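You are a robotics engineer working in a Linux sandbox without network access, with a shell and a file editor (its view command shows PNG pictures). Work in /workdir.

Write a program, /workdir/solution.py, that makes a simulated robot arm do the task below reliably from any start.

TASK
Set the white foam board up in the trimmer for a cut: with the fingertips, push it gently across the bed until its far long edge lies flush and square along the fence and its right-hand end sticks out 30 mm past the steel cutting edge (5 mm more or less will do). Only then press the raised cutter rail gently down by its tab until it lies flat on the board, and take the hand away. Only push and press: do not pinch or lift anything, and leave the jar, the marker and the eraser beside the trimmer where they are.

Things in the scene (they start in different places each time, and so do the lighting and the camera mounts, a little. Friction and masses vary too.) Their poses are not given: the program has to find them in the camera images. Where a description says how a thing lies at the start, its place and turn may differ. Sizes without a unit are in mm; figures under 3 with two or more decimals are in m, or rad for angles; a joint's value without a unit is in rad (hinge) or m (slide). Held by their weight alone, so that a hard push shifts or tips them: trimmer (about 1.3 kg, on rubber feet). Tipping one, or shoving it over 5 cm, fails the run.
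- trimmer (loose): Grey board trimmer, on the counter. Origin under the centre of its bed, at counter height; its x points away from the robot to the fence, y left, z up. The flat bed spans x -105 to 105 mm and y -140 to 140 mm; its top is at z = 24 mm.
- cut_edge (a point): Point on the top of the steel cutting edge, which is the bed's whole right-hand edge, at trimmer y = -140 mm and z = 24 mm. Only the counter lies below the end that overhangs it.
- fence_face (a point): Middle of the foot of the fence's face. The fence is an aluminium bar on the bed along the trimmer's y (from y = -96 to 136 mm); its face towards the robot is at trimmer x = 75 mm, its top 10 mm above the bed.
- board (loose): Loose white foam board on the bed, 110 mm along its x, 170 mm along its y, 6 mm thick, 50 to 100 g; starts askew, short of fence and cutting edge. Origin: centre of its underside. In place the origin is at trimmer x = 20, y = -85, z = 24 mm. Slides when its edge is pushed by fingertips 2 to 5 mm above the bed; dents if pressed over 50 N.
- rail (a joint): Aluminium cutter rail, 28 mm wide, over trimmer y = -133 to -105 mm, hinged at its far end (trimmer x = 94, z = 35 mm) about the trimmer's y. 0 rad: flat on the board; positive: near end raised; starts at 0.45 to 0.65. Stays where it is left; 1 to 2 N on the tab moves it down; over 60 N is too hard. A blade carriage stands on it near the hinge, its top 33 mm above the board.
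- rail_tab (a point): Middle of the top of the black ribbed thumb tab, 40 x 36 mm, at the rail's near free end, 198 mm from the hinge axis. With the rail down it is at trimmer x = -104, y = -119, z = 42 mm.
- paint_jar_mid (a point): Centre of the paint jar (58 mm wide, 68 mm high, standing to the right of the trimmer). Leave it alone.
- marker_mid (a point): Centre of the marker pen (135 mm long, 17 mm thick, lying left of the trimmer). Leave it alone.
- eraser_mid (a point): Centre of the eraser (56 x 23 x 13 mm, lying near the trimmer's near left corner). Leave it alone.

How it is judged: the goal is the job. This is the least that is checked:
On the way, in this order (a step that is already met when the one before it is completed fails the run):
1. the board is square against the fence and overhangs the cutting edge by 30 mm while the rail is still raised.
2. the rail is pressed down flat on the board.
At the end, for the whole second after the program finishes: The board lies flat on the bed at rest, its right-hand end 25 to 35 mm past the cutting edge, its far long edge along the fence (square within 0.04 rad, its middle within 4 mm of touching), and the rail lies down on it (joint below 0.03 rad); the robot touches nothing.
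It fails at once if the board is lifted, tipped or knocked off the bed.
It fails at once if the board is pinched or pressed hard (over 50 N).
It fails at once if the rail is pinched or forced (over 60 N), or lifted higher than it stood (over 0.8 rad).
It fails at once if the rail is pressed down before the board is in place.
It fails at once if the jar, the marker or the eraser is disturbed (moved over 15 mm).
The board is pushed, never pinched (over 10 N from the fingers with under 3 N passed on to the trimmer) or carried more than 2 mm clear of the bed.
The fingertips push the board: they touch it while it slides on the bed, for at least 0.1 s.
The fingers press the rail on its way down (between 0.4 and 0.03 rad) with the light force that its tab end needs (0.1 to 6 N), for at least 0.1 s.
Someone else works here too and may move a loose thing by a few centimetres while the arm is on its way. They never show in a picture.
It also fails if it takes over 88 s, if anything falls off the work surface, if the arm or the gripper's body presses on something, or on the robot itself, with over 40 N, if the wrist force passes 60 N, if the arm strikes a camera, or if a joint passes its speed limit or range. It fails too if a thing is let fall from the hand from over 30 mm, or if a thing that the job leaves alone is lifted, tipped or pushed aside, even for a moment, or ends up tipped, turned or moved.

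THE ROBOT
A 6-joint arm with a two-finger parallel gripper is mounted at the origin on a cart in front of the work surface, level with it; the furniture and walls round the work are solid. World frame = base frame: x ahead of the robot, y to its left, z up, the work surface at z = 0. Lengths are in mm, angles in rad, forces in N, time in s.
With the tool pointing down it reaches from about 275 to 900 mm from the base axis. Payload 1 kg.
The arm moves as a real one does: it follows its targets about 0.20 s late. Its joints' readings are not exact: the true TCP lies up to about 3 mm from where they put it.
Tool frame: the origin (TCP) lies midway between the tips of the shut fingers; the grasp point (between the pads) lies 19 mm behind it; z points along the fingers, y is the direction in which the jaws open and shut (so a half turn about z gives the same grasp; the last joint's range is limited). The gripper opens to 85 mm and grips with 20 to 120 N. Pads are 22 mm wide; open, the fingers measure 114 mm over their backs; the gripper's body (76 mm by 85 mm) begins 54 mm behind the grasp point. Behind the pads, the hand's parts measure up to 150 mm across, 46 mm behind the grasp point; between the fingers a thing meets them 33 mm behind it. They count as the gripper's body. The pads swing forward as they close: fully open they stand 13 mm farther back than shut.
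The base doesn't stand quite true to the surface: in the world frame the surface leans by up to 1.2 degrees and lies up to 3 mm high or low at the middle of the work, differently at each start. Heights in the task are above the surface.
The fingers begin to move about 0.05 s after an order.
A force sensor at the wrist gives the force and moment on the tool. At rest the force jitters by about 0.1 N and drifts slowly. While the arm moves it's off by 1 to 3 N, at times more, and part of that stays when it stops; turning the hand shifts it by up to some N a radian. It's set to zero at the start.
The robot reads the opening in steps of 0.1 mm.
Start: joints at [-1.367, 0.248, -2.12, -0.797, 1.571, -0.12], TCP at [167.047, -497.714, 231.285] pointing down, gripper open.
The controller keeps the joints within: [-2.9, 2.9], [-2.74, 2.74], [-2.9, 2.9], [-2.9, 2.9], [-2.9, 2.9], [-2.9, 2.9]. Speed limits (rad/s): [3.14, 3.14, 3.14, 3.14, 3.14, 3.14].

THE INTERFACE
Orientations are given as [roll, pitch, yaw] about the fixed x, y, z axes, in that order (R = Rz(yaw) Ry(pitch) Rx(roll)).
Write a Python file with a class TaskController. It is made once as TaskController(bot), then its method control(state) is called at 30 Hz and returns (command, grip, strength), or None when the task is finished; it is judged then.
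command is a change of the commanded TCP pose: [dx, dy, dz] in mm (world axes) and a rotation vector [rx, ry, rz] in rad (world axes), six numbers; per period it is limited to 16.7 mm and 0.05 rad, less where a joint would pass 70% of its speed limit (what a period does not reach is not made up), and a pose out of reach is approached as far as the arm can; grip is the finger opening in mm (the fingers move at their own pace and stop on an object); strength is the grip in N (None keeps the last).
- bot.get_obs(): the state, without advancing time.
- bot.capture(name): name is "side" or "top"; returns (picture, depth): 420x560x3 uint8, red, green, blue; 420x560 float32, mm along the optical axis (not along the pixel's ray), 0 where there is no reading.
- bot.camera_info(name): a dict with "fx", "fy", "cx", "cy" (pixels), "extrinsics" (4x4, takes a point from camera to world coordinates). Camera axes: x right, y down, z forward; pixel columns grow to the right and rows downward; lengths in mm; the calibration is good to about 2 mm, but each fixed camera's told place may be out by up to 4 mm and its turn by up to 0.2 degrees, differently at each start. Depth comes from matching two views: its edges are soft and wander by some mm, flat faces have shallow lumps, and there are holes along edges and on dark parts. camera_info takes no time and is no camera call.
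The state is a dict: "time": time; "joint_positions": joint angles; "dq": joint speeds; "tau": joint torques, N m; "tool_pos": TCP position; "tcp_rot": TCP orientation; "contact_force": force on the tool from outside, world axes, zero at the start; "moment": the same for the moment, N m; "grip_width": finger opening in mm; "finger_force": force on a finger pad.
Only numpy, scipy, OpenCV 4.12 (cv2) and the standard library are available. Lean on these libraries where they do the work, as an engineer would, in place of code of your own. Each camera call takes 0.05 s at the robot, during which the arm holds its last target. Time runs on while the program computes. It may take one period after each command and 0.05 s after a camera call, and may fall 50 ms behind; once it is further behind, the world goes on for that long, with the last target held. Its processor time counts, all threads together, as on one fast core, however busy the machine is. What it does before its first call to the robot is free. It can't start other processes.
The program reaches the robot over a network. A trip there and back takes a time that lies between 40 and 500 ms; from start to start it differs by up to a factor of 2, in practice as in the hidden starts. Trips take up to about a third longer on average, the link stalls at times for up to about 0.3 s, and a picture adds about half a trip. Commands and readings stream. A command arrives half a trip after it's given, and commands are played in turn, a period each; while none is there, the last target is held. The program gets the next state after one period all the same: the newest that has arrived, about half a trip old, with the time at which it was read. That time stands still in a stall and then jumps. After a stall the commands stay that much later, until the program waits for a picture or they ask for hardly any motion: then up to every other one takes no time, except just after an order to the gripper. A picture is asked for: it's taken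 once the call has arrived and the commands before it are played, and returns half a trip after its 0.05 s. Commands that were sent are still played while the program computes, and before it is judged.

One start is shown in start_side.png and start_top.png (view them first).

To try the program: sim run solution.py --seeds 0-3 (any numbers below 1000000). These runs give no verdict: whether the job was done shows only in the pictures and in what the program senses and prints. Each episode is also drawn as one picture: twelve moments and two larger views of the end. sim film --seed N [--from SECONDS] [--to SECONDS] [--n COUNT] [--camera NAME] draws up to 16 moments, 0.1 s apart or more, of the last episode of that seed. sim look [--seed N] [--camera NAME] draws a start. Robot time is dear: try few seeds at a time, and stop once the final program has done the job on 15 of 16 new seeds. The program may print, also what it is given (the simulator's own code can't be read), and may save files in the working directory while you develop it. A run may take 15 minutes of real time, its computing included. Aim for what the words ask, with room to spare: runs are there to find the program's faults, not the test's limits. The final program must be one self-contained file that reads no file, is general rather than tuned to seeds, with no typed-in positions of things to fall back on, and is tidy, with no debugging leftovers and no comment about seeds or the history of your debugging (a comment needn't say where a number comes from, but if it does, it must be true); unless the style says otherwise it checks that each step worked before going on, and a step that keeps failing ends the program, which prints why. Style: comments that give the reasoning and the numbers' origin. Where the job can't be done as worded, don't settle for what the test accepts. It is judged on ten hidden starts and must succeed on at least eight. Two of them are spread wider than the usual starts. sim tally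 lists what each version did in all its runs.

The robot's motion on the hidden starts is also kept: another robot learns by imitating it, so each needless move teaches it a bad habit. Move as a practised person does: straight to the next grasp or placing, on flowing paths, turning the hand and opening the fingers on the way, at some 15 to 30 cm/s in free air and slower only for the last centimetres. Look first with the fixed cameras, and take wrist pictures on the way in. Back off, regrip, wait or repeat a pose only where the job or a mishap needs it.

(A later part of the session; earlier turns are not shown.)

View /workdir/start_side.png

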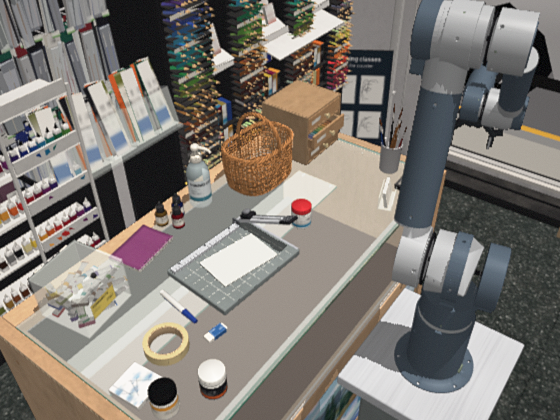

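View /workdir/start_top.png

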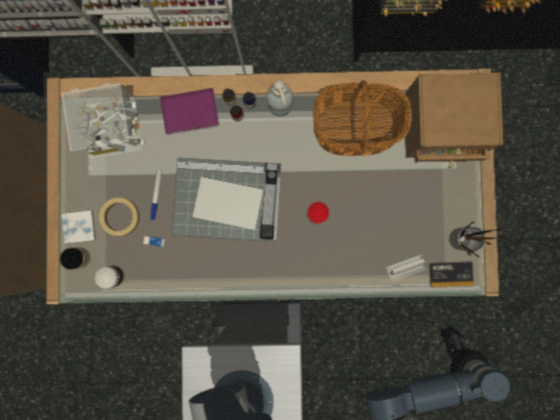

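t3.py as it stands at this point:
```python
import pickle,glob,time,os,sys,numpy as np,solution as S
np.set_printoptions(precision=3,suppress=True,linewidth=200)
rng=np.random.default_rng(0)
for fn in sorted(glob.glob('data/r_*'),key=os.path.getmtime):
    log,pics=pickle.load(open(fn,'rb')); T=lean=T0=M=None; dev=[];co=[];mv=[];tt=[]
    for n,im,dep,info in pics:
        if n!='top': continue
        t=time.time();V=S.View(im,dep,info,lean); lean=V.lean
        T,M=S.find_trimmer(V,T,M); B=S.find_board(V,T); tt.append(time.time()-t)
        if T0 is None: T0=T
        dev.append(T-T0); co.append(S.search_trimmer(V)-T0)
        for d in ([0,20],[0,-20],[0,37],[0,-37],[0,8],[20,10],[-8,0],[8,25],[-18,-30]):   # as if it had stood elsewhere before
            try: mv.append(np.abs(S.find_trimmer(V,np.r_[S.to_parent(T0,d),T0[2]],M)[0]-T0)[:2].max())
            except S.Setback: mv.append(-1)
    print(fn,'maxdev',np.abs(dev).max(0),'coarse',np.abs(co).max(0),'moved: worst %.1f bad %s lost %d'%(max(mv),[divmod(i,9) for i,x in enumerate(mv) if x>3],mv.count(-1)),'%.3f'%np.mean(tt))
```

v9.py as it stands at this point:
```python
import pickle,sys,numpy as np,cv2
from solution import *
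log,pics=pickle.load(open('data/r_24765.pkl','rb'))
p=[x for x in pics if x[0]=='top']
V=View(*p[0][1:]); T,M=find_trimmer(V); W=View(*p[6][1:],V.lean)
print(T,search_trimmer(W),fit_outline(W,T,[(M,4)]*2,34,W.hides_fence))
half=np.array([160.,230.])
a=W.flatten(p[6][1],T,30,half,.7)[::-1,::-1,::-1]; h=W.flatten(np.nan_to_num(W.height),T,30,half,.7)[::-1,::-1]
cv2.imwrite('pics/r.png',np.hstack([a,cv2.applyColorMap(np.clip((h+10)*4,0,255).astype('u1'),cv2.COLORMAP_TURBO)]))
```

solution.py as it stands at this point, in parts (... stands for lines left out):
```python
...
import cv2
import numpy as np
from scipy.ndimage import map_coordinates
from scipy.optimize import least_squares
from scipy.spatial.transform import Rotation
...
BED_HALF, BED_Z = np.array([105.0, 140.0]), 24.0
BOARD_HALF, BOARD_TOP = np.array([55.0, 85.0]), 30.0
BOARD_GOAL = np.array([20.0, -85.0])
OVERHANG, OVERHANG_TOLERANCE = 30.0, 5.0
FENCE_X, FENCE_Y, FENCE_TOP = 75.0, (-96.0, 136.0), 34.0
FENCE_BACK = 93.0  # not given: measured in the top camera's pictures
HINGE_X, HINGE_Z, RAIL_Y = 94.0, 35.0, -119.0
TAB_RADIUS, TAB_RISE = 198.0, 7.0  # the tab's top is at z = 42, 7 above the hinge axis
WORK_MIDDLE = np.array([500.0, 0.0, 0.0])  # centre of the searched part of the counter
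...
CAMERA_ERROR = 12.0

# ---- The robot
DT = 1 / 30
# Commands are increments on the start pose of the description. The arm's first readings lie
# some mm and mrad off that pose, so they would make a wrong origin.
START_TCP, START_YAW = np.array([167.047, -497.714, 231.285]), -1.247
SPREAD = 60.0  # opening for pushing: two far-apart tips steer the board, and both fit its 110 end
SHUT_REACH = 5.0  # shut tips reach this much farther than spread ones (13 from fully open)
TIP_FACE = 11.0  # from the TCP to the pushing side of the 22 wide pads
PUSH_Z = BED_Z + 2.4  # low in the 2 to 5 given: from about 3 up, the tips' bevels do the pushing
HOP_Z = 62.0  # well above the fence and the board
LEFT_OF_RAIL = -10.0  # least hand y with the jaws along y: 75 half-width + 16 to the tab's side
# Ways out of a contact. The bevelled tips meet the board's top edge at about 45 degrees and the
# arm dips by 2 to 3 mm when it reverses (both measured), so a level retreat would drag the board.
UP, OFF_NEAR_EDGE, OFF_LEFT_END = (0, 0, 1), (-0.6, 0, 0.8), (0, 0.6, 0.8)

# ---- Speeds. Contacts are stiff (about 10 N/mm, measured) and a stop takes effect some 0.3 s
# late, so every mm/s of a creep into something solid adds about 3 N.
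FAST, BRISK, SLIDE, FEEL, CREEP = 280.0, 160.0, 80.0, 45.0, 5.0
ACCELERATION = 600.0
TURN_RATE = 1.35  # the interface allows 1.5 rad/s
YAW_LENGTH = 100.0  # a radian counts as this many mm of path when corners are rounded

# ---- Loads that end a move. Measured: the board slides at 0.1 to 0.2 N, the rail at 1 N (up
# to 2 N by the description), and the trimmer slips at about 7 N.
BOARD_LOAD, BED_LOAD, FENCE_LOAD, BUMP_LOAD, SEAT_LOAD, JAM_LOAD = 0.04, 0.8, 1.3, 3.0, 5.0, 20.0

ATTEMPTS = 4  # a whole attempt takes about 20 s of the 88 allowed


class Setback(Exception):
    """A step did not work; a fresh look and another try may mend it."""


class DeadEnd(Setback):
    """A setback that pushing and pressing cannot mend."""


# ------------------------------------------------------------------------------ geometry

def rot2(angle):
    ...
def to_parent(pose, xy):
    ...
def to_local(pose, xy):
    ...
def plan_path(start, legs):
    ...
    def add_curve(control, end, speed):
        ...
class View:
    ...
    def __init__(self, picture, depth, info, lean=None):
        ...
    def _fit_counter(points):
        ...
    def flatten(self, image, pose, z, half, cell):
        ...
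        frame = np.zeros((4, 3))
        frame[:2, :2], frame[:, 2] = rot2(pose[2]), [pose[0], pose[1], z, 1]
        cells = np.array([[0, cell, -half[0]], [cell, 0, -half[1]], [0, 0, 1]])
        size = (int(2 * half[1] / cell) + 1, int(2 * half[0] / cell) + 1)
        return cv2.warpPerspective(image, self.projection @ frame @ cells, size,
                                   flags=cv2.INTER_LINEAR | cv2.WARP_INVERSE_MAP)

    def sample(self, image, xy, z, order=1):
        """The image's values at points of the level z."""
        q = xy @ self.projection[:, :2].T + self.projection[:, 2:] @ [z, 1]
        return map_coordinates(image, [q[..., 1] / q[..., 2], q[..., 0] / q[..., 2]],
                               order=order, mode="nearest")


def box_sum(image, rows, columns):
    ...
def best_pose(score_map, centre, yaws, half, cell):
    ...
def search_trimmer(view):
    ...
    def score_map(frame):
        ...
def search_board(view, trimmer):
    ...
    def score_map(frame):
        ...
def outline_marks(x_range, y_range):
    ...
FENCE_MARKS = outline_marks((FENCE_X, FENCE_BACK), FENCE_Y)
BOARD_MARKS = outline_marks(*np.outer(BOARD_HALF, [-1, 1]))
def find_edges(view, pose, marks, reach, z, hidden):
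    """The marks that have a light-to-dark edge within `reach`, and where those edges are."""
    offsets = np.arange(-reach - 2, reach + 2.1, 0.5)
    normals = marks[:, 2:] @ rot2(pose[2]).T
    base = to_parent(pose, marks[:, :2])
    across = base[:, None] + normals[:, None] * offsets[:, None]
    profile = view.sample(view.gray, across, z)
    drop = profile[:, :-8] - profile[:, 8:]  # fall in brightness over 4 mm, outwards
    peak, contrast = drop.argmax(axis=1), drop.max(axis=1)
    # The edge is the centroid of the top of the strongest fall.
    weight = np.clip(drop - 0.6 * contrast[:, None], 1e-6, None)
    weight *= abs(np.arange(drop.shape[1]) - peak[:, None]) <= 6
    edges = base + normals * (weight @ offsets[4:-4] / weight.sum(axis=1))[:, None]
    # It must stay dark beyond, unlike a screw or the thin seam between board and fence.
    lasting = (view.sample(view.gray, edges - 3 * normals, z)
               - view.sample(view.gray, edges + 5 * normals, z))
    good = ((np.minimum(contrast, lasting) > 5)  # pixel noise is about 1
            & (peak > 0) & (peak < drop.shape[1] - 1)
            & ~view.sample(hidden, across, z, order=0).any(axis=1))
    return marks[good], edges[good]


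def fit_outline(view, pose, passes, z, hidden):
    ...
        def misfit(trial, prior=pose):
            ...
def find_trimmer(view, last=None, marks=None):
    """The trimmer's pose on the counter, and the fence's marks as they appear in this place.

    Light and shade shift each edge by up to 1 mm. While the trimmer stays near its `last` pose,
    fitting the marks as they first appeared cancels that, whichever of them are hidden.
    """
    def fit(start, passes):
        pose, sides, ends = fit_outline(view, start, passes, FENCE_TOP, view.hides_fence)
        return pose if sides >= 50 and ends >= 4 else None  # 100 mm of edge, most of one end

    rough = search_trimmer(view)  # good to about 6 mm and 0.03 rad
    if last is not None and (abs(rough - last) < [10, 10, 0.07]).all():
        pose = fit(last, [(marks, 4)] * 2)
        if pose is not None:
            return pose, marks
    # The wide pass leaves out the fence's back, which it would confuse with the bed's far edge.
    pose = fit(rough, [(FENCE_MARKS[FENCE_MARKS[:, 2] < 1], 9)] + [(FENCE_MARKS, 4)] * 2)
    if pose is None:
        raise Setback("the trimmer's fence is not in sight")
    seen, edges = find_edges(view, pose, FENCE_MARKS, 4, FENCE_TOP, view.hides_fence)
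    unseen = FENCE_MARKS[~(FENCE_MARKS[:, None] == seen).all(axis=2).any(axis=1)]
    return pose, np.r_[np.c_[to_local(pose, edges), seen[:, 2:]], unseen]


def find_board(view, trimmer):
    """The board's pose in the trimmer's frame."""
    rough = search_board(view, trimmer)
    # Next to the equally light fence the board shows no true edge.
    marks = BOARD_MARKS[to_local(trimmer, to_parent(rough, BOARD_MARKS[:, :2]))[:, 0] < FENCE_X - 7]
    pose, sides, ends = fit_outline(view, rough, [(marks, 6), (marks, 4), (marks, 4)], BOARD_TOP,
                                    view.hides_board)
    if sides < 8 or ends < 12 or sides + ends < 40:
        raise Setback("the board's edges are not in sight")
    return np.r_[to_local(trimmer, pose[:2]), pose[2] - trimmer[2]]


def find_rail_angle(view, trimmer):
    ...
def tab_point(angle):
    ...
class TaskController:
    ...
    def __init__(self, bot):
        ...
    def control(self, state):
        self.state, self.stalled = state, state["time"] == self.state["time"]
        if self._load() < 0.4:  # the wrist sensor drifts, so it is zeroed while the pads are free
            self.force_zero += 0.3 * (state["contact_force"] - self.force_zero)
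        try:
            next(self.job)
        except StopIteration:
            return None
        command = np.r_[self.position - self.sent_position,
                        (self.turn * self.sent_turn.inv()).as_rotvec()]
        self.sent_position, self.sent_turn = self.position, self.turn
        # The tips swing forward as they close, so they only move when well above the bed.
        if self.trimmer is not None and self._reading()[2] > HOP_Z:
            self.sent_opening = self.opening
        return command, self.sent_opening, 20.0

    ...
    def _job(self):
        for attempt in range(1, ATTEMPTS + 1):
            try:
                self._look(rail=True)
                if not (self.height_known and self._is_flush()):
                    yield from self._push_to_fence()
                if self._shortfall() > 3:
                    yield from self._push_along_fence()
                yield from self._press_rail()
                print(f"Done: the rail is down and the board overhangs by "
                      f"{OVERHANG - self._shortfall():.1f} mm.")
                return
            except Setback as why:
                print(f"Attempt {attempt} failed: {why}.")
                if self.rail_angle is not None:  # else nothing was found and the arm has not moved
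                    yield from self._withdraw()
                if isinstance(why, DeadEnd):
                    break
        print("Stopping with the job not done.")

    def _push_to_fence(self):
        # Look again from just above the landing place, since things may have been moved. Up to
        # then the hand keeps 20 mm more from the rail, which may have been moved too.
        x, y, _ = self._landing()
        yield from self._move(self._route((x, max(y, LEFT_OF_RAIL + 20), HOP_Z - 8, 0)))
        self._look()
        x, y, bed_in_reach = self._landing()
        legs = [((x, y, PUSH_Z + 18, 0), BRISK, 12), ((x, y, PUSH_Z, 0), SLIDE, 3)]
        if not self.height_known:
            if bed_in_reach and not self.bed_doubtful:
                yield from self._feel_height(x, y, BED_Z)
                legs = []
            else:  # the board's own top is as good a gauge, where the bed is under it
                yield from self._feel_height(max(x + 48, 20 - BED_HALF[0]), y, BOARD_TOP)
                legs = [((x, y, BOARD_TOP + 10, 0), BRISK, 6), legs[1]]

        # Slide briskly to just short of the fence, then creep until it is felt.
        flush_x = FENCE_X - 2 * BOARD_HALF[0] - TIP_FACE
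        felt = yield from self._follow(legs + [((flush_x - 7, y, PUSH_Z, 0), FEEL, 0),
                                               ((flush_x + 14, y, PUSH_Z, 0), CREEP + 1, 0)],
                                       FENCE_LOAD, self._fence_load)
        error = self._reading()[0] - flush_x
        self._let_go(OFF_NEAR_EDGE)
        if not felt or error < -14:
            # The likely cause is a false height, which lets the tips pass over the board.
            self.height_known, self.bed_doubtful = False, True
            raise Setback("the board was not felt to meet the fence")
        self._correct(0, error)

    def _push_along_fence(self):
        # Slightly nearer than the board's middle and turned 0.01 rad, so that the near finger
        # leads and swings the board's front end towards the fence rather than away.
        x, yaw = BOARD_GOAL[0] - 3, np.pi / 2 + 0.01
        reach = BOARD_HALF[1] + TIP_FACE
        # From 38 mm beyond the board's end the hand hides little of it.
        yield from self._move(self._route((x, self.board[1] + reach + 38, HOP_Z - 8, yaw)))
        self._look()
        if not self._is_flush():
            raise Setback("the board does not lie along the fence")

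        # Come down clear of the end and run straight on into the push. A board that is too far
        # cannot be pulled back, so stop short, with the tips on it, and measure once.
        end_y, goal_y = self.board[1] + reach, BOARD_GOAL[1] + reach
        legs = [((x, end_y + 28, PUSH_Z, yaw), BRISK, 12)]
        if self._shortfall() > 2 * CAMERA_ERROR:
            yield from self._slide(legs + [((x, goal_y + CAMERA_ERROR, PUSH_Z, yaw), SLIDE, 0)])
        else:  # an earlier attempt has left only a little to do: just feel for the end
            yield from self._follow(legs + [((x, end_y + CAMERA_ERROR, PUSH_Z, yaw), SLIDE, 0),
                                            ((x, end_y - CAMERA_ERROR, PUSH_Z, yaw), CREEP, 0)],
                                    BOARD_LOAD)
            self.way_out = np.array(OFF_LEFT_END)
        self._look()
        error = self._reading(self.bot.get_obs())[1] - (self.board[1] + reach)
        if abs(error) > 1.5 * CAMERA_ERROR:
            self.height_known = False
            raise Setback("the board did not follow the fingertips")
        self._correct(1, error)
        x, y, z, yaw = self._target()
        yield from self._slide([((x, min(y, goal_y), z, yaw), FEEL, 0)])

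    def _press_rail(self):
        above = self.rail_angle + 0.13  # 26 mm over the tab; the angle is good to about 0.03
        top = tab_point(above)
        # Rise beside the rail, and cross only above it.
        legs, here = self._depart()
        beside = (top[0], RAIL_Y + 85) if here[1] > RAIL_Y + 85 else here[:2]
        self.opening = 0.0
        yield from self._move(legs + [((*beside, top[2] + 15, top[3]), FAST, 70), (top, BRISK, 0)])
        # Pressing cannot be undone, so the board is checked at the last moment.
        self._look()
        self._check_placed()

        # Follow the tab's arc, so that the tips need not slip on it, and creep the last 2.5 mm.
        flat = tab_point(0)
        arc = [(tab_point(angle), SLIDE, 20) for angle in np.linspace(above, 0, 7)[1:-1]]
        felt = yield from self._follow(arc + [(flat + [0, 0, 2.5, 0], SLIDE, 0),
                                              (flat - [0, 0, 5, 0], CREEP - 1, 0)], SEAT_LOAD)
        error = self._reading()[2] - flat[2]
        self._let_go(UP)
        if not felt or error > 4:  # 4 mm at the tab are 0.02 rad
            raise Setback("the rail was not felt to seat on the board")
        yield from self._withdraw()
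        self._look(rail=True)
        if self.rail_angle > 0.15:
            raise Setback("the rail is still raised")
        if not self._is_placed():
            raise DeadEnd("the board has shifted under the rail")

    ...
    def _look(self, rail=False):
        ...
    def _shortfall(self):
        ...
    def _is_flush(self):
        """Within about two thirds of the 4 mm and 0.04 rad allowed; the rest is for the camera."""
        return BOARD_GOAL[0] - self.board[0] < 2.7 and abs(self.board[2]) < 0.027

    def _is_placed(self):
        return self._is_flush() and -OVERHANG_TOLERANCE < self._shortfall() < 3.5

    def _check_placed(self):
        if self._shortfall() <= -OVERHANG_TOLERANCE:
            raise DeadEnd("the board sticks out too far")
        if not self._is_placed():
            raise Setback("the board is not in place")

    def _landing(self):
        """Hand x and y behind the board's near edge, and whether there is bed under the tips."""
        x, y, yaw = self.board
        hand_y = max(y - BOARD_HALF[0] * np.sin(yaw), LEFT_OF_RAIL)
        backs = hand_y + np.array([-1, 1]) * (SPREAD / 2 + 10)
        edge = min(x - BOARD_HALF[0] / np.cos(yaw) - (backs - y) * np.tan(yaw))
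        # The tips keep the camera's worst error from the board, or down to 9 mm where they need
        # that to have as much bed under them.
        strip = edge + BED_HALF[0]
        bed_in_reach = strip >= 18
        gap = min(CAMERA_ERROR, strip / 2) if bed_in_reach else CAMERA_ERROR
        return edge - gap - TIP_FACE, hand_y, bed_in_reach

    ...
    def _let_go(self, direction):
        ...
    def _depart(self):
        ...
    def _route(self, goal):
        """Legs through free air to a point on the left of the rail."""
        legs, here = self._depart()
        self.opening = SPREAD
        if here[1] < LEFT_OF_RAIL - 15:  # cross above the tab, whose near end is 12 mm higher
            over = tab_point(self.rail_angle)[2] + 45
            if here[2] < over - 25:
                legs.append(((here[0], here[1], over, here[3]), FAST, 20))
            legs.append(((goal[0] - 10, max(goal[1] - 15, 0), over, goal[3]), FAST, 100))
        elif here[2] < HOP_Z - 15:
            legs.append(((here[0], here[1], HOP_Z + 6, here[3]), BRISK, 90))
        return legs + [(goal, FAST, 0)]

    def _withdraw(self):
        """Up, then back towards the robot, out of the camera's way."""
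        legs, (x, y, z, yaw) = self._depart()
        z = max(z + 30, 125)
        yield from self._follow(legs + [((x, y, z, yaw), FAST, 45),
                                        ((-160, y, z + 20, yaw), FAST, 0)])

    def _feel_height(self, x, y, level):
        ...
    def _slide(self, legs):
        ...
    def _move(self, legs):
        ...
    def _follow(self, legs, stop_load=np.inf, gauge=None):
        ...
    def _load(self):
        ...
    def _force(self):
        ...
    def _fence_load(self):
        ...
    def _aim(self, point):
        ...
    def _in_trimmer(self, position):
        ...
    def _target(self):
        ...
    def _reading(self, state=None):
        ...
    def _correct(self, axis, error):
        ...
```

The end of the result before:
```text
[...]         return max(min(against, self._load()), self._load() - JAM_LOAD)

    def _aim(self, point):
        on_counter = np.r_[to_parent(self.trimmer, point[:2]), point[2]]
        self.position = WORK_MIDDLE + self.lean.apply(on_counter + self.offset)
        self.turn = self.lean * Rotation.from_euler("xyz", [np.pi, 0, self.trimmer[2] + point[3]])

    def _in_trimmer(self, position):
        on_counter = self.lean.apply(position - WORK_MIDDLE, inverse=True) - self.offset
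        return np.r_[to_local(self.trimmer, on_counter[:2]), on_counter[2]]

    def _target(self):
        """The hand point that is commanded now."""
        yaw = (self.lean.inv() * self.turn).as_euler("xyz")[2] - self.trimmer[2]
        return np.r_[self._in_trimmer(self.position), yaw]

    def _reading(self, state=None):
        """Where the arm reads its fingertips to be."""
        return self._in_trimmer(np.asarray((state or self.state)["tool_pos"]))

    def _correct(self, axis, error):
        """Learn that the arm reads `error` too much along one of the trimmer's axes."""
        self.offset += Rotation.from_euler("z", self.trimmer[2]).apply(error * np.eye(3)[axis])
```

```bash
cd /workdir; cat > ed.py <<'E'
s=open('solution.py').read()
def rep(a,b):
    global s
    assert s.count(a)==1,(s.count(a),a); s=s.replace(a,b)
rep('''        command = np.r_[self.position - self.sent_position,
                        (self.turn * self.sent_turn.inv()).as_rotvec()]
        self.sent_position, self.sent_turn = self.position, self.turn
''','''        # A step that the arm cut short would be lost, so a jump is spread over several periods.
        step, spin = self.position - self.sent_position, (self.turn * self.sent_turn.inv()).as_rotvec()
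        share = 1 / max(1, np.linalg.norm(step) / MAX_STEP, np.linalg.norm(spin) / MAX_SPIN)
        self.sent_position = self.sent_position + share * step
        self.sent_turn = Rotation.from_rotvec(share * spin) * self.sent_turn
'''.replace("step, spin = self.position - self.sent_position, (self.turn","step = self.position - self.sent_position\n        spin = (self.turn"))
rep("return command, self.sent_opening, 20.0","return share * np.r_[step, spin], self.sent_opening, 20.0")
rep("TURN_RATE = 1.35  # the interface allows 1.5 rad/s\n","TURN_RATE = 1.3\nMAX_STEP, MAX_SPIN = 11.0, 0.047  # per period; the interface's limits are 16.7 and 0.05\n")
rep('''    across = base[:, None] + normals[:, None] * offsets[:, None]
    profile = view.sample(view.gray, across, z)''','''    profile = view.sample(view.gray, base[:, None] + normals[:, None] * offsets[:, None], z)''')
rep('''            & ~view.sample(hidden, across, z, order=0).any(axis=1))''','''            & (view.sample(hidden, edges - 2 * normals, z) == 0)
            & (view.sample(hidden, edges + 2 * normals, z) == 0))''')
rep("def sample(self, image, xy, z, order=1):","def sample(self, image, xy, z):"); rep("order=order","order=1")
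rep('''    # Next to the equally light fence the board shows no true edge.
    marks = BOARD_MARKS[to_local(trimmer, to_parent(rough, BOARD_MARKS[:, :2]))[:, 0] < FENCE_X - 7]
''','''    # Next to the equally light fence the board shows no true edge; beyond the bed it does.
    x, y = to_local(trimmer, to_parent(rough, BOARD_MARKS[:, :2])).T
    marks = BOARD_MARKS[(x < FENCE_X - 7) | (y < -BED_HALF[1] - 4)]
''')
a=s.index("    def fit(start, passes):"); b=s.index("    seen, edges = find_edges(view, pose, FENCE_MARKS")
s=s[:a]+'''    def fit(start, passes, least_ends=4):
        """The pose, if 100 mm of the fence's sides and most of one of its ends support it."""
        pose, sides, ends = fit_outline(view, start, passes, FENCE_TOP, view.hides_fence)
        return pose if sides >= 50 and ends >= least_ends else None

    rough = search_trimmer(view)  # good to about 6 mm and 0.03 rad
    if last is not None and (abs(rough - last) < [10, 10, 0.07]).all():
        pose = fit(last, [(marks, 6), (marks, 4)], least_ends=0)  # with both hidden, y is kept
        if pose is not None:
            return pose, marks
    # The wide pass leaves out the fence's back, which it would confuse with the bed's far edge.
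    pose = fit(rough, [(FENCE_MARKS[FENCE_MARKS[:, 2] < 1], 9)] + [(FENCE_MARKS, 4)] * 2)
    if pose is None:
        raise Setback("the trimmer's fence is not in sight")
'''+s[b:]
rep('''                if not (self.height_known and self._is_flush()):
                    yield from self._push_to_fence()
                if self._shortfall() > 3:
                    yield from self._push_along_fence()
                yield from self._press_rail()
''','''                seen_placed = self.height_known and self._is_placed()
                if not seen_placed:
                    if not (self.height_known and self._is_flush()):
                        yield from self._push_to_fence()
                    if self._shortfall() > 3:
                        yield from self._push_along_fence()
                yield from self._press_rail(seen_placed)
''')
rep("def _press_rail(self):","def _press_rail(self, seen_placed):")
rep('''        # Pressing cannot be undone, so the board is checked at the last moment.
        self._look()
        self._check_placed()
''','''        if not seen_placed:  # pressing cannot be undone, so the pushes are checked first
            self._look()
            if self._shortfall() <= -OVERHANG_TOLERANCE:
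                raise DeadEnd("the board sticks out too far")
            if not self._is_placed():
                raise Setback("the board is not in place")
''')
a=s.index("    def _check_placed"); b=s.index("    def _landing"); s=s[:a]+s[b:]
rep('''        # Look again from just above the landing place, since things may have been moved. Up to
        # then the hand keeps 20 mm more from the rail, which may have been moved too.
        x, y, _ = self._landing()
        yield from self._move(self._route((x, max(y, LEFT_OF_RAIL + 20), HOP_Z - 8, 0)))''','''        # Look again just before landing, since things may have been moved. Up to then the hand
        # keeps 12 mm back, to show the board's near edge, and 20 mm more from the rail.
        x, y, _ = self._landing()
        yield from self._move(self._route((x - 12, max(y, LEFT_OF_RAIL + 20), HOP_Z - 8, 0)))''')
rep("legs.append(((goal[0] - 10, max(","legs.append(((goal[0], max(")
rep("((-160, y, z + 20, yaw), FAST, 0)","((-160, y, z + 20, yaw), BRISK, 0)")
rep("((x, y, z, yaw), FAST, 45)","((x, y, z, yaw), BRISK, 45)")
rep("# the tips reach" if 0 else "spread ones (13 from fully open)","spread ones (measured by touch)")
open('solution.py','w').write(s)
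E
python3 ed.py; OMP_NUM_THREADS=1 python3 t3.py | cut -c1-150; cat > t4.py <<'E'
import pickle,glob,os,sys,numpy as np,solution as S
o=S.fit_outline; cnt=[]
def f(*a):
    r=o(*a); cnt.append((int(r[1]),int(r[2]))); return r
S.fit_outline=f
for fn in sorted(glob.glob('data/r_*'),key=os.path.getmtime)[-int(sys.argv[1]):]:
    log,pics=pickle.load(open(fn,'rb')); T=lean=M=None; out=[]
    for n,im,dep,info in pics:
        if n!='top': continue
        V=S.View(im,dep,info,lean); lean=V.lean; cnt.clear(); T,M=S.find_trimmer(V,T,M); B=S.find_board(V,T); out.append('%s%s %.1f,%.1f'%(cnt[0],cnt[-1],*B[:2]))
    i=np.argmax([abs(l[3]['dq']).max() for l in log])
    print(' | '.join(out[2:6]).replace(', ',','),log[i][0],abs(log[i][3]['dq']).argmax(),abs(log[i][3]['dq']).max().round(2))
E
python3 t4.py 16
```

```text
data/r_25006.pkl maxdev [0.175 0.073 0.002] coarse [3.983 1.973 0.017] moved: worst 7.8 bad [(0, 4), (1, 4), (2, 4), (3, 4), (4, 4), (5, 4)] lost 0 0.
data/r_33199.pkl maxdev [0.052 0.109 0.   ] coarse [0.819 5.037 0.029] moved: worst 8.0 bad [(0, 4), (2, 4)] lost 0 0.061
data/r_28284.pkl maxdev [0.154 0.344 0.002] coarse [0.636 2.083 0.015] moved: worst 7.9 bad [(0, 4), (1, 4), (2, 4), (3, 4), (4, 4), (5, 4)] lost 0 0.
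data/r_46960.pkl maxdev [0.101 0.14  0.001] coarse [1.636 3.796 0.03 ] moved: worst 7.9 bad [(2, 4)] lost 0 0.062
data/r_23799.pkl maxdev [0.3   0.361 0.003] coarse [1.068 4.403 0.023] moved: worst 7.9 bad [(0, 4), (1, 4), (3, 4)] lost 0 0.061
data/r_32634.pkl maxdev [0.229 0.141 0.002] coarse [1.042 3.017 0.027] moved: worst 8.0 bad [(0, 4), (1, 4), (4, 4), (5, 4)] lost 0 0.061
data/r_34310.pkl maxdev [0.23  0.297 0.002] coarse [2.779 5.954 0.003] moved: worst 8.0 bad [(0, 4), (1, 4), (2, 4), (3, 4), (4, 4), (5, 4)] lost 0 0.
data/r_35827.pkl maxdev [0.284 0.276 0.003] coarse [3.206 3.276 0.019] moved: worst 8.0 bad [(0, 4), (1, 4), (2, 4)] lost 0 0.061
data/r_27619.pkl maxdev [0.073 0.127 0.001] coarse [2.629 2.522 0.023] moved: worst 7.9 bad [(0, 4), (1, 4), (3, 4), (4, 4)] lost 0 0.060
data/r_34174.pkl maxdev [0.231 0.21  0.002] coarse [3.526 3.733 0.027] moved: worst 8.0 bad [(0, 4), (1, 4), (2, 4)] lost 0 0.062
data/r_36834.pkl maxdev [0.203 0.191 0.002] coarse [2.1   3.904 0.009] moved: worst 8.0 bad [(0, 4), (2, 4)] lost 0 0.061
data/r_26707.pkl maxdev [0.108 0.119 0.001] coarse [2.284 2.448 0.025] moved: worst 7.9 bad [(0, 4), (1, 4), (2, 4), (4, 4)] lost 0 0.061
data/r_32867.pkl maxdev [0.248 0.274 0.003] coarse [2.022 4.078 0.027] moved: worst 7.9 bad [(0, 4), (1, 4), (2, 4)] lost 0 0.062
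data/r_25620.pkl maxdev [0.209 0.216 0.001] coarse [3.07  2.189 0.022] moved: worst 8.0 bad [(0, 4), (1, 4), (2, 4)] lost 0 0.061
data/r_43290.pkl maxdev [0.063 0.39  0.001] coarse [3.365 3.038 0.012] moved: worst 7.9 bad [(0, 4), (1, 4), (2, 4), (3, 4), (4, 4), (5, 4)] lost 0 0.
data/r_24765.pkl maxdev [0.3   0.288 0.003] coarse [2.249 4.098 0.029] moved: worst 7.9 bad [(1, 4), (2, 4), (6, 4)] lost 0 0.060
(156,8)(78,102) 19.2,24.5 | (133,12)(65,52) 19.4,-88.5 | (187,12)(38,91) 19.8,-88.1 | (192,12)(84,87) 19.6,-88.3 push_along_fence/move/follow 5 1.15
(122,6)(79,70) 19.8,10.6 | (119,12)(53,52) 20.2,-83.2 | (172,12)(25,103) 20.0,-83.4 | (173,12)(82,104) 20.0,-83.5 push_to_fence/move/follow 3 1.26
(136,8)(78,89) 19.3,24.5 | (98,12)(60,43) 19.7,-86.1 | (175,12)(31,97) 19.7,-85.9 | (176,12)(81,103) 19.7,-86.2 push_along_fence/move/follow 5 1.18
(131,6)(82,102) 20.1,8.4 | (107,12)(67,52) 19.9,-82.3 | (105,12)(64,43) 19.9,-85.6 | (185,12)(34,81) 19.3,-85.9 push_along_fence/move/follow 5 1.12
(170,6)(82,102) 19.7,8.7 | (156,12)(62,52) 19.6,-74.3 | (202,11)(31,103) 19.8,-86.6 | (196,11)(80,103) 19.9,-86.9 push_along_fence/move/follow 5 1.16
(185,12)(82,102) 19.7,20.0 | (115,12)(58,52) 19.3,-72.8 | (198,12)(27,103) 19.1,-84.8 | (202,12)(79,103) 19.4,-84.9 push_along_fence/move/follow 5 1.17
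(182,6)(82,102) 20.0,11.7 | (122,12)(64,52) 19.5,-73.0 | (207,12)(35,103) 19.4,-85.6 | (207,12)(79,103) 19.7,-85.7 push_along_fence/move/follow 5 1.16
(180,6)(82,102) 19.9,18.9 | (130,12)(63,52) 19.4,-74.6 | (198,12)(28,103) 19.2,-85.4 | (196,12)(79,103) 19.6,-85.6 push_along_fence/move/follow 5 1.17
(124,6)(82,51) 19.6,-12.9 | (125,12)(52,48) 19.7,-72.0 | (182,12)(34,103) 19.9,-84.8 | (184,12)(80,103) 19.8,-85.0 push_along_fence/move/follow 5 1.14
(192,12)(82,99) 20.2,39.8 | (154,12)(54,52) 19.9,-71.5 | (200,12)(41,103) 20.1,-85.2 | (198,12)(86,103) 20.3,-85.2 push_to_fence/move/follow 3 1.19
(146,6)(82,85) 19.7,7.7 | (143,12)(64,52) 19.5,-73.8 | (192,12)(44,82) 19.6,-85.1 | (194,12)(78,89) 19.6,-85.2 push_along_fence/move/follow 5 1.09
(110,6)(82,91) 20.4,-2.4 | (114,12)(52,49) 20.1,-74.2 | (183,12)(40,74) 20.5,-85.2 | (181,12)(79,103) 20.6,-85.1 push_along_fence/move/follow 5 1.16
(167,6)(82,102) 19.9,2.9 | (160,12)(56,52) 18.7,-70.1 | (203,12)(32,103) 19.0,-85.2 | (199,12)(82,103) 19.2,-85.4 push_along_fence/move/follow 5 1.15
(173,12)(82,102) 19.5,39.1 | (139,12)(60,52) 19.9,-72.6 | (188,12)(35,103) 20.0,-85.0 | (193,11)(85,103) 19.8,-85.2 push_to_fence/move/follow 3 1.42
(134,6)(82,102) 19.7,27.0 | (94,12)(54,52) 19.8,-68.5 | (179,12)(32,84) 19.8,-85.1 | (173,12)(75,103) 19.8,-85.4 push_along_fence/move/follow 5 1.14
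(171,6)(81,71) 19.7,-5.2 | (139,12)(56,52) 19.6,-71.2 | (203,12)(24,103) 19.4,-78.5 | (200,12)(58,99) 19.8,-78.5 push_along_fence/slide 5 1.18
```

```bash
cd /workdir; cat > ed.py <<'E'
s=open('solution.py').read()
a=s.index("    rough = search_trimmer(view)  #"); b=s.index("    seen, edges = find_edges(view, pose, FENCE_MARKS")
s=s[:a]+'''    rough = search_trimmer(view)  # good to about 6 mm and 0.03 rad
    stayed = last is not None and (abs(rough - last) < [10, 10, 0.07]).all()
    if stayed and (pose := fit(last, [(marks, 4)] * 2)) is not None:
        return pose, marks
    # The wide pass leaves out the fence's back, which it would confuse with the bed's far edge.
    pose = fit(rough, [(FENCE_MARKS[FENCE_MARKS[:, 2] < 1], 9)] + [(FENCE_MARKS, 4)] * 2)
    if pose is None:
        if stayed and (pose := fit(last, [(marks, 4)] * 2, least_ends=0)) is not None:
            return pose, marks  # both ends are hidden, so y stays as it was
        raise Setback("the trimmer's fence is not in sight")
'''+s[b:]
open('solution.py','w').write(s)
E
python3 ed.py; OMP_NUM_THREADS=1 python3 t3.py | grep -o "moved.*" | sort | tail -4; awk 'length>100' solution.py; cat solution.py hooks.txt > dev.py; sim run dev.py --seeds 100-107 > o1.txt; grep -v "drawn\|seat z\|  printed" o1.txt | cut -c1-220
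```

```text
moved: worst 0.8 bad [] lost 0 0.066
moved: worst 0.9 bad [] lost 0 0.063
moved: worst 1.1 bad [] lost 0 0.062
moved: worst 1.8 bad [] lost 0 0.061
seed 100: ran (21.36 s, 0.47 s of it while the program computed)
  peaks (forces smoothed over 0.04 s; joint_speed as a share of its limit): {'wrist_N': 17.35, 'joint_speed': 0.36}
    0.0 look [-0.662 14.563 -0.183] [-0.542 13.747  0.132] rail 0.57
    3.4 look [-0.679 14.463 -0.183] [-0.881 13.765  0.136] 
    5.5 corr z 0.2
    8.2 corr x 1.4
    10.1 look [-0.403 14.51  -0.183] [20.031  6.266  0.004] 
    12.5 look [-0.448 14.232 -0.181] [ 19.555 -79.327  -0.   ] 
    12.5 corr y 6.8
    14.9 look [-0.488 14.265 -0.181] [ 19.756 -85.178  -0.005] 
    19.4 look [-0.488 14.318 -0.18 ] [ 19.937 -85.214  -0.006] rail -0.04
    Done: the rail is down and the board overhangs by 30.2 mm.
    id 23593
    to_fence/follow clear 2.1..2.4; slide clear 0.8..2.9; 5.5s 16.8N push_to_fence/feel_height; 8.2s 6.9N push_to_fence/follow; 18.1s 15.9N press_rail/follow
seed 101: ran (22.12 s, 0.46 s of it while the program computed)
  peaks (forces smoothed over 0.04 s; joint_speed as a share of its limit): {'wrist_N': 20.27, 'joint_speed': 0.4}
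    0.0 look [-0.5   31.295  0.035] [-12.726  28.701  -0.04 ] rail 0.61
    3.4 look [-0.499 31.232  0.035] [-12.977  28.784  -0.04 ] 
    5.9 corr z -1.4
    8.6 corr x 0.1
    10.5 look [-0.381 31.105  0.033] [20.055 30.994 -0.001] 
    13.4 look [-0.439 31.156  0.035] [ 19.747 -73.025   0.003] 
    13.4 corr y 0.2
    15.9 look [-0.472 31.199  0.035] [ 19.593 -85.64    0.001] 
    20.3 look [-0.525 31.64   0.035] [ 20.295 -86.095   0.002] rail -0.03
    Done: the rail is down and the board overhangs by 31.1 mm.
    id 34525
    to_fence/follow clear 2.1..2.4; slide clear 1.1..2.8; 5.9s 19.3N push_to_fence/feel_height; 8.6s 7.6N push_along_fence/move/follow; 19.0s 12.3N press_rail/follow
seed 102: ran (19.88 s, 0.45 s of it while the program computed)
  peaks (forces smoothed over 0.04 s; joint_speed as a share of its limit): {'wrist_N': 13.29, 'joint_speed': 0.49}
    0.0 look [ -49.844 -108.232   -0.081] [-6.041  7.37   0.021] rail 0.65
    2.9 look [ -49.852 -108.225   -0.081] [-6.041  7.353  0.02 ] 
    4.8 corr z 1.3
    6.7 corr x -3.3
    8.6 look [ -49.802 -108.165   -0.081] [19.343  6.726 -0.001] 
    11.1 look [ -49.786 -108.324   -0.08 ] [ 19.073 -70.275   0.009] 
    11.1 corr y -2.3
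    13.7 look [ -49.82  -108.258   -0.08 ] [ 19.452 -84.138  -0.001] 
    18.1 look [ -49.79 -108.2    -0.08] [ 19.542 -84.381   0.   ] rail 0.01
    Done: the rail is down and the board overhangs by 29.4 mm.
    id 25022
    to_fence/follow clear 1.9..2.4; slide clear 2.4..3.0; 4.8s 13.1N push_to_fence/feel_height; 6.7s 5.8N push_along_fence/move/follow; 16.8s 12.5N press_rail/follow
seed 103: ran (38.9 s, 0.95 s of it while the program computed)
  peaks (forces smoothed over 0.04 s; joint_speed as a share of its limit): {'wrist_N': 13.93, 'joint_speed': 0.33}
    0.0 look [   9.131 -129.553    0.143] [ -2.635 -10.546   0.052] rail 0.58
    2.9 look [   9.133 -129.657    0.143] [ -3.035 -10.397   0.057] 
    5.3 corr z -0.2
    7.8 corr x -0.5
    9.7 look [   9.416 -129.801    0.145] [ 20.113 -12.648  -0.002] 
    Attempt 1 failed: the board's edges are not in sight.
    14.3 look [   9.398 -129.753    0.146] [ 19.567 -64.805   0.008] rail 0.59
    15.8 look [   9.388 -129.794    0.145] [ 19.541 -64.745   0.007] 
    Attempt 2 failed: the board's edges are not in sight.
    23.5 look [   9.412 -129.785    0.146] [ 19.288 -66.58    0.005] rail 0.57
    25.0 look [   9.401 -129.86     0.146] [ 19.29  -66.539   0.005] 
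    30.2 look [   9.409 -129.734    0.145] [ 19.381 -67.258   0.013] 
    30.2 corr y -8.7
    32.9 look [   9.364 -129.761    0.145] [ 19.63  -85.197   0.004] 
    36.9 look [   9.335 -129.667    0.145] [ 19.483 -85.279   0.002] rail 0.01
    Done: the rail is down and the board overhangs by 30.3 mm.
    id 38800
    to_fence/follow clear 2.3..2.4; slide clear 2.4..3.2; 5.3s 13.3N push_to_fence/feel_height; 7.8s 10.1N push_to_fence/follow; 11.4s 3.5N push_along_fence/slide; 35.7s 12.2N press_rail/follow
seed 104: ran (22.54 s, 0.47 s of it while the program computed)
  peaks (forces smoothed over 0.04 s; joint_speed as a share of its limit): {'wrist_N': 19.78, 'joint_speed': 0.36}
    0.0 look [ 21.223 -53.237  -0.149] [-11.09   21.51   -0.027] rail 0.57
    3.2 look [ 21.215 -53.168  -0.149] [-11.119  21.456  -0.027] 
    5.2 corr z 1.6
    9.0 corr x 5.7
    10.8 look [ 21.276 -53.211  -0.148] [19.875 22.99   0.001] 
    13.6 look [ 21.321 -53.35   -0.148] [ 19.757 -74.389  -0.003] 
    13.6 corr y 1.8
    16.1 look [ 21.282 -53.292  -0.148] [ 19.913 -85.028  -0.001] 
    20.5 look [ 21.309 -53.083  -0.148] [ 19.879 -85.263  -0.002] rail -0.02
    Done: the rail is down and the board overhangs by 30.3 mm.
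    id 28757
    to_fence/follow clear 2.2..2.5; slide clear 1.0..2.9; 5.2s 18.6N push_to_fence/feel_height; 8.9s 10.4N push_to_fence/follow; 19.3s 16.0N press_rail/follow
seed 105: ran (19.75 s, 0.48 s of it while the program computed)
  peaks (forces smoothed over 0.04 s; joint_speed as a share of its limit): {'wrist_N': 12.88, 'joint_speed': 0.35}
    0.0 look [24.81  10.056  0.001] [-11.019  -3.914   0.012] rail 0.57
    3.3 look [24.827 10.062  0.001] [-11.434  -3.995   0.016] 
    4.9 corr z 3.9
    6.9 corr x -3.3
    8.7 look [25.076  9.918  0.002] [19.714 -3.507 -0.001] 
    10.9 look [24.982  9.961  0.002] [ 19.31  -66.203   0.003] 
    10.9 corr y -6.3
    13.7 look [24.952  9.932  0.002] [ 20.173 -84.958  -0.007] 
    17.8 look [24.946 10.153  0.002] [ 19.943 -85.217  -0.007] rail 0.04
    Done: the rail is down and the board overhangs by 30.2 mm.
    id 35947
    to_fence/follow clear 2.0..2.4; slide clear 1.3..2.6; 4.9s 11.3N push_to_fence/feel_height; 6.8s 6.1N push_to_fence/follow; 16.7s 11.5N press_rail/follow
seed 106: ran (20.79 s, 0.47 s of it while the program computed)
  peaks (forces smoothed over 0.04 s; joint_speed as a share of its limit): {'wrist_N': 22.6, 'joint_speed': 0.35}
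    0.0 look [ 57.015 -97.202  -0.018] [-0.755 -7.897 -0.096] rail 0.53
    3.1 look [ 57.218 -97.284  -0.016] [-0.812 -7.816 -0.097] 
    5.0 corr z 3.0
    8.0 corr x 3.4
    9.9 look [ 57.145 -96.816  -0.02 ] [19.951 -2.345  0.002] 
    12.3 look [ 57.147 -97.64   -0.016] [ 20.128 -74.63   -0.001] 
    12.3 corr y 2.6
    14.8 look [ 57.073 -97.243  -0.017] [ 20.072 -85.624  -0.003] 
    18.8 look [ 57.095 -97.332  -0.016] [ 20.307 -85.514  -0.001] rail 0.02
    Done: the rail is down and the board overhangs by 30.5 mm.
    id 37938
    to_fence/follow clear 2.0..3.2; slide clear 2.4..3.0; 5.0s 20.6N push_to_fence/feel_height; 8.0s 7.6N push_to_fence/follow; 17.6s 13.8N press_rail/follow
seed 107: ran (20.33 s, 0.53 s of it while the program computed)
  peaks (forces smoothed over 0.04 s; joint_speed as a share of its limit): {'wrist_N': 12.14, 'joint_speed': 0.37}
    0.0 look [-10.946  16.382   0.094] [-12.135   2.066   0.078] rail 0.48
    3.3 look [-10.935  16.271   0.094] [-12.61    2.128   0.083] 
    5.5 corr z -0.0
    8.1 corr x 0.0
    10.0 look [-10.556  16.191   0.096] [20.186 -0.915 -0.001] 
    12.2 look [-10.556  16.248   0.097] [ 19.591 -75.959   0.001] 
    12.2 corr y 3.3
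    14.6 look [-10.704  16.171   0.096] [ 19.772 -85.286  -0.003] 
    18.6 look [-10.77   16.441   0.096] [ 20.18  -85.525  -0.001] rail 0.02
    Done: the rail is down and the board overhangs by 30.5 mm.
    id 36984
    to_fence/follow clear 2.2..2.4; slide clear 2.1..3.0; 5.5s 12.0N push_to_fence/feel_height; 8.1s 5.5N push_along_fence/move/follow; 17.4s 10.4N press_rail/follow
8 run
```

```bash
cd /workdir; cat > v9.py <<'E'
import pickle,sys,numpy as np,cv2
from solution import *
log,pics=pickle.load(open('data/r_38800.pkl','rb'))
p=[x for x in pics if x[0]=='top']
V=View(*p[0][1:]); T,M=find_trimmer(V); W=View(*p[3][1:],V.lean)
print(to_local(T,search_board(W,T)[:2]))
half=np.array([130.,200.])
a=W.flatten(p[3][1],T,30,half,.5)[::-1,::-1,::-1]; h=W.flatten(W.hides_board*255,T,30,half,.5)[::-1,::-1]>128
b=a.copy(); b[h]=b[h]//2+np.uint8([90,0,0])
cv2.imwrite('pics/r.png',np.hstack([a,b]))
E
python3 v9.py
```

View /workdir/pics/r.png

```text
[ 17.5 -70. ]
```

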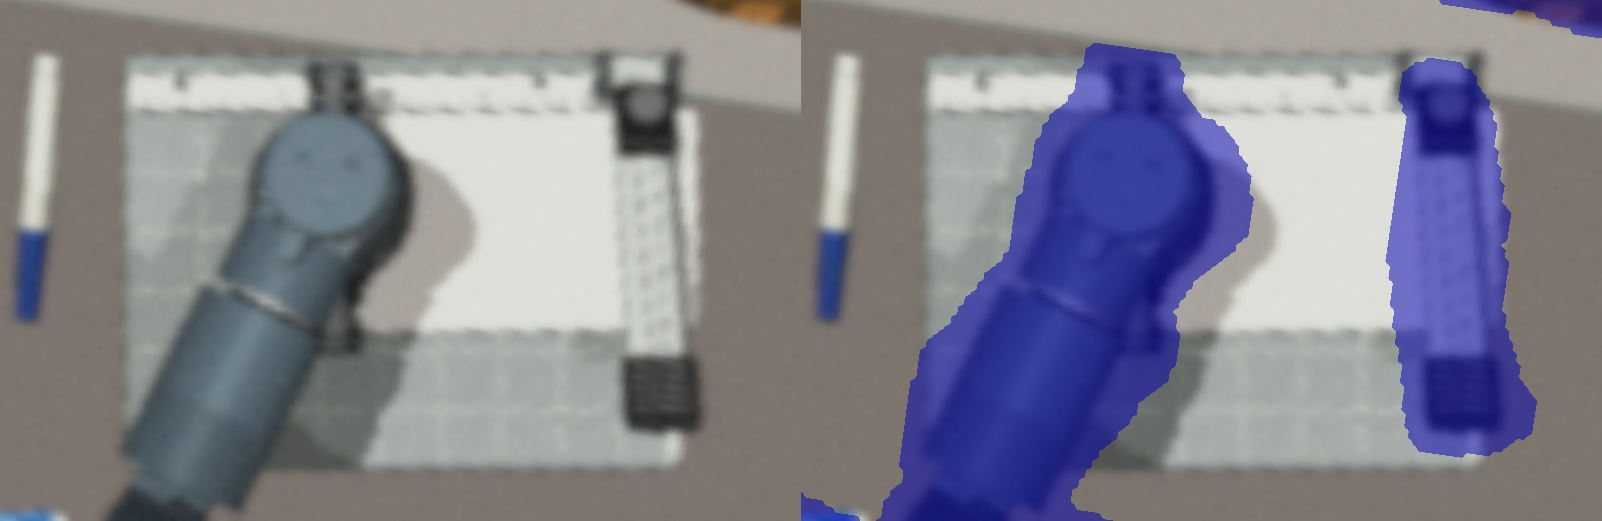

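```bash
cd /workdir; cat > ed.py <<'E'
s=open('solution.py').read()
def rep(a,b):
    global s
    assert s.count(a)==1,(s.count(a),a); s=s.replace(a,b)
rep('''class DeadEnd(''','''class EndsHidden(Setback):
    """Neither end of the board shows in the picture."""


class DeadEnd(''')
rep('''    if sides < 8 or ends < 12 or sides + ends < 40:
        raise Setback("the board's edges are not in sight")''','''    if ends < 12:  # marks are 2 mm apart
        raise EndsHidden("the board's ends are not in sight")
    if sides < 8 or sides + ends < 40:
        raise Setback("too little of the board's edges is in sight")''')
rep('''        # cannot be pulled back, so stop short, with the tips on it, and measure once.
''','''        # cannot be pulled back, so stop short, with the tips on it, and measure. 9 mm short
        # leaves even the camera's worst error within the tolerance.
''')
rep("goal_y + CAMERA_ERROR, PUSH_Z","goal_y + 9, PUSH_Z")
rep('''        self._look()
        error = self._reading(self.bot''','''        try:
            self._look()
        except EndsHidden:  # the right end is still under the rail, so some 15 mm are left to go
            yield from self._slide([(self._target() - [0, 8, 0, 0], FEEL, 0)])
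            self._look()
        error = self._reading(self.bot''')
open('solution.py','w').write(s)
E
python3 ed.py; cat solution.py hooks.txt > dev.py; sim run dev.py --seeds 103 | grep -v "drawn\|seat z\|  printed" | cut -c1-220;  sim run dev.py --seeds 200-207 > o2.txt; grep -v "drawn\|seat z\|  printed" o2.txt | cut -c1-220
```

```text
seed 103: ran (21.44 s, 0.54 s of it while the program computed)
  peaks (forces smoothed over 0.04 s; joint_speed as a share of its limit): {'wrist_N': 13.93, 'joint_speed': 0.33}
    0.0 look [   9.131 -129.553    0.143] [ -2.635 -10.546   0.052] rail 0.58
    2.9 look [   9.133 -129.657    0.143] [ -3.035 -10.397   0.057] 
    5.3 corr z -0.2
    7.8 corr x -0.5
    9.7 look [   9.416 -129.801    0.145] [ 20.113 -12.648  -0.002] 
    12.9 look [   9.349 -129.745    0.145] [ 19.96  -74.511   0.005] 
    12.9 corr y -9.3
    15.3 look [   9.321 -129.728    0.145] [ 20.19  -84.495   0.007] 
    19.5 look [   9.289 -129.61     0.145] [ 19.782 -84.59   -0.   ] rail 0.01
    Done: the rail is down and the board overhangs by 29.6 mm.
    id 38800
    to_fence/follow clear 2.3..2.4; slide clear 3.2..3.5; 5.3s 13.3N push_to_fence/feel_height; 7.8s 10.1N push_to_fence/follow; 11.4s 3.6N push_along_fence/slide; 18.4s 9.2N press_rail/withdraw/follow
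1 run
seed 200: ran (21.22 s, 0.46 s of it while the program computed)
  peaks (forces smoothed over 0.04 s; joint_speed as a share of its limit): {'wrist_N': 18.53, 'joint_speed': 0.36}
    0.0 look [ 23.128 -30.209  -0.127] [-8.044 12.248 -0.041] rail 0.42
    3.2 look [ 23.122 -30.156  -0.127] [-8.108 12.198 -0.039] 
    5.2 corr z 2.5
    8.2 corr x 2.8
    10.1 look [ 23.372 -30.332  -0.127] [19.634 14.64   0.001] 
    12.6 look [ 23.396 -30.391  -0.124] [ 19.354 -80.249  -0.004] 
    12.6 corr y 4.5
    15.0 look [ 23.244 -30.337  -0.126] [ 19.554 -85.276  -0.004] 
    19.1 look [ 23.269 -30.189  -0.126] [ 19.6   -85.46   -0.005] rail -0.02
    Done: the rail is down and the board overhangs by 30.5 mm.
    id 28937
    to_fence/follow clear 2.1..2.4; slide clear 0.8..3.1; 5.2s 17.4N push_to_fence/feel_height; 8.2s 7.9N push_to_fence/follow; 17.9s 15.1N press_rail/follow
seed 201: ran (21.16 s, 0.46 s of it while the program computed)
  peaks (forces smoothed over 0.04 s; joint_speed as a share of its limit): {'wrist_N': 15.4, 'joint_speed': 0.39}
    0.0 look [-3.411 -5.57   0.03 ] [-6.27   8.525  0.018] rail 0.61
    3.2 look [-3.444 -5.609  0.03 ] [-6.594  8.494  0.018] 
    5.2 corr z 0.6
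    7.8 corr x -0.2
    9.7 look [-3.218 -5.568  0.031] [19.51   9.057  0.003] 
    12.3 look [-3.217 -5.735  0.032] [ 19.006 -74.433  -0.004] 
    12.3 corr y -1.1
    14.8 look [-3.309 -5.687  0.032] [ 19.211 -85.355  -0.003] 
    19.2 look [-3.318 -5.458  0.032] [ 19.04  -85.606  -0.006] rail -0.01
    Done: the rail is down and the board overhangs by 30.6 mm.
    id 34140
    to_fence/follow clear 2.1..2.5; slide clear 2.4..3.0; 5.2s 14.8N push_to_fence/feel_height; 7.8s 9.2N push_along_fence/move/follow; 18.0s 14.9N press_rail/follow
seed 202: ran (20.67 s, 0.48 s of it while the program computed)
  peaks (forces smoothed over 0.04 s; joint_speed as a share of its limit): {'wrist_N': 13.31, 'joint_speed': 0.37}
    0.0 look [ -8.908 -29.249   0.076] [-16.004  26.846   0.036] rail 0.48
    3.2 look [ -8.907 -29.313   0.076] [-16.212  26.915   0.036] 
    5.5 corr z -0.2
    7.9 corr x -1.5
    9.8 look [ -8.643 -29.146   0.075] [19.612 25.379  0.002] 
    12.5 look [ -8.629 -29.429   0.078] [ 19.667 -77.242   0.002] 
    12.5 corr y 1.8
    14.9 look [ -8.727 -29.386   0.078] [ 19.886 -85.257  -0.001] 
    18.8 look [ -8.731 -29.175   0.078] [ 19.756 -85.449  -0.002] rail 0.03
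    Done: the rail is down and the board overhangs by 30.4 mm.
    id 35921
    to_fence/follow clear 2.1..2.4; slide clear 2.3..3.1; 5.5s 13.1N push_to_fence/feel_height; 7.9s 6.6N push_to_fence/follow; 17.6s 11.1N press_rail/follow
seed 203: ran (23.86 s, 0.45 s of it while the program computed)
  peaks (forces smoothed over 0.04 s; joint_speed as a share of its limit): {'wrist_N': 11.74, 'joint_speed': 0.36}
    0.0 look [50.576 24.944 -0.104] [-28.896  39.22    0.13 ] rail 0.59
    3.5 look [50.814 24.841 -0.102] [-28.857  39.05    0.132] 
    5.8 corr z 1.9
    10.0 corr x 3.2
    12.1 look [50.882 24.761 -0.105] [19.8   32.112 -0.005] 
    14.9 look [50.982 24.242 -0.1  ] [ 19.402 -71.666  -0.002] 
    14.9 corr y -3.8
    17.7 look [50.597 24.985 -0.104] [ 20.2   -85.118  -0.002] 
    22.0 look [50.604 25.254 -0.104] [ 20.381 -85.112   0.004] rail 0.01
    Done: the rail is down and the board overhangs by 30.1 mm.
    id 32517
    to_fence/follow clear 0.9..6.1; slide clear 0.5..2.5; 5.8s 9.7N push_to_fence/feel_height; 10.0s 8.1N push_to_fence/follow; 20.8s 11.8N press_rail/follow
seed 204: ran (21.32 s, 0.47 s of it while the program computed)
  peaks (forces smoothed over 0.04 s; joint_speed as a share of its limit): {'wrist_N': 23.13, 'joint_speed': 0.36}
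    0.0 look [55.444 -8.832 -0.11 ] [-21.491  32.14    0.157] rail 0.62
    3.4 look [55.42  -8.973 -0.11 ] [-20.986  31.75    0.157] 
    5.2 corr z 4.4
    7.6 corr x -3.0
    9.5 look [55.497 -9.078 -0.111] [20.068 23.283 -0.   ] 
    12.4 look [55.658 -9.04  -0.108] [ 19.67  -78.636  -0.006] 
    12.4 corr y 2.8
    14.9 look [55.607 -8.944 -0.108] [ 19.745 -84.935  -0.004] 
    19.3 look [55.518 -8.487 -0.11 ] [ 20.06  -85.352  -0.001] rail 0.03
    Done: the rail is down and the board overhangs by 30.4 mm.
    id 33171
    to_fence/follow clear 1.8..3.3; slide clear 0.5..2.4; 5.2s 21.3N push_to_fence/feel_height; 7.5s 9.3N push_to_fence/follow; 18.1s 9.4N press_rail/follow
seed 205: ran (21.52 s, 0.43 s of it while the program computed)
  peaks (forces smoothed over 0.04 s; joint_speed as a share of its limit): {'wrist_N': 17.1, 'joint_speed': 0.36}
    0.0 look [ 8.369 -8.425 -0.122] [-10.338  -7.476  -0.13 ] rail 0.53
    3.2 look [ 8.438 -8.329 -0.122] [-10.353  -7.561  -0.132] 
    5.4 corr z 2.0
    8.4 corr x 2.2
    10.3 look [ 8.509 -7.607 -0.122] [19.754 -0.716 -0.002] 
    12.7 look [ 8.452 -8.335 -0.121] [ 19.574 -75.784   0.004] 
    12.7 corr y 0.7
    15.2 look [ 8.457 -8.172 -0.121] [ 19.915 -85.034  -0.001] 
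    19.6 look [ 8.457 -8.131 -0.121] [ 19.801 -84.935  -0.   ] rail -0.01
    Done: the rail is down and the board overhangs by 29.9 mm.
    id 27705
    to_fence/follow clear 2.1..2.4; slide clear 1.0..2.8; 5.4s 16.3N push_to_fence/feel_height; 8.4s 8.8N push_to_fence/follow; 18.3s 14.4N press_rail/follow
seed 206: ran (21.22 s, 0.46 s of it while the program computed)
  peaks (forces smoothed over 0.04 s; joint_speed as a share of its limit): {'wrist_N': 13.98, 'joint_speed': 0.35}
    0.0 look [  2.135 -65.215  -0.07 ] [ -1.77  -10.29    0.115] rail 0.55
    3.0 look [  2.148 -65.156  -0.07 ] [ -1.852 -10.308   0.116] 
    5.5 corr z -1.3
    8.5 corr x 2.8
    10.4 look [  2.4   -65.14   -0.069] [ 20.078 -15.908   0.   ] 
    12.7 look [  2.356 -65.441  -0.068] [ 19.533 -77.782   0.002] 
    12.7 corr y 2.4
    15.1 look [  2.312 -65.376  -0.068] [ 19.844 -85.597   0.004] 
    19.4 look [  2.285 -65.3    -0.069] [ 19.985 -85.613   0.004] rail 0.03
    Done: the rail is down and the board overhangs by 30.6 mm.
    id 30056
    to_fence/follow clear 2.1..2.4; slide clear 2.4..3.2; 5.5s 13.7N push_to_fence/feel_height; 8.5s 8.1N push_to_fence/follow; 18.2s 11.6N press_rail/follow
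seed 207: ran (20.96 s, 0.49 s of it while the program computed)
  peaks (forces smoothed over 0.04 s; joint_speed as a share of its limit): {'wrist_N': 19.11, 'joint_speed': 0.35}
    0.0 look [ 32.165 -23.401   0.035] [-3.663  7.508 -0.071] rail 0.57
    3.2 look [ 32.171 -23.48    0.035] [-3.704  7.748 -0.071] 
    4.8 corr z 3.7
    7.9 corr x 4.0
    9.8 look [ 32.407 -23.601   0.034] [19.504 11.528 -0.005] 
    12.3 look [ 32.382 -23.534   0.036] [ 19.079 -78.237   0.005] 
    12.3 corr y 2.5
    14.6 look [ 32.374 -23.501   0.037] [ 19.35  -85.34   -0.005] 
    19.0 look [ 32.349 -23.509   0.037] [ 19.39  -85.347  -0.003] rail -0.02
    Done: the rail is down and the board overhangs by 30.3 mm.
    id 38468
    to_fence/follow clear 2.2..2.8; slide clear 1.9..3.2; 4.8s 15.4N push_to_fence/feel_height; 7.8s 8.6N push_to_fence/follow; 17.7s 17.7N press_rail/follow
8 run
```

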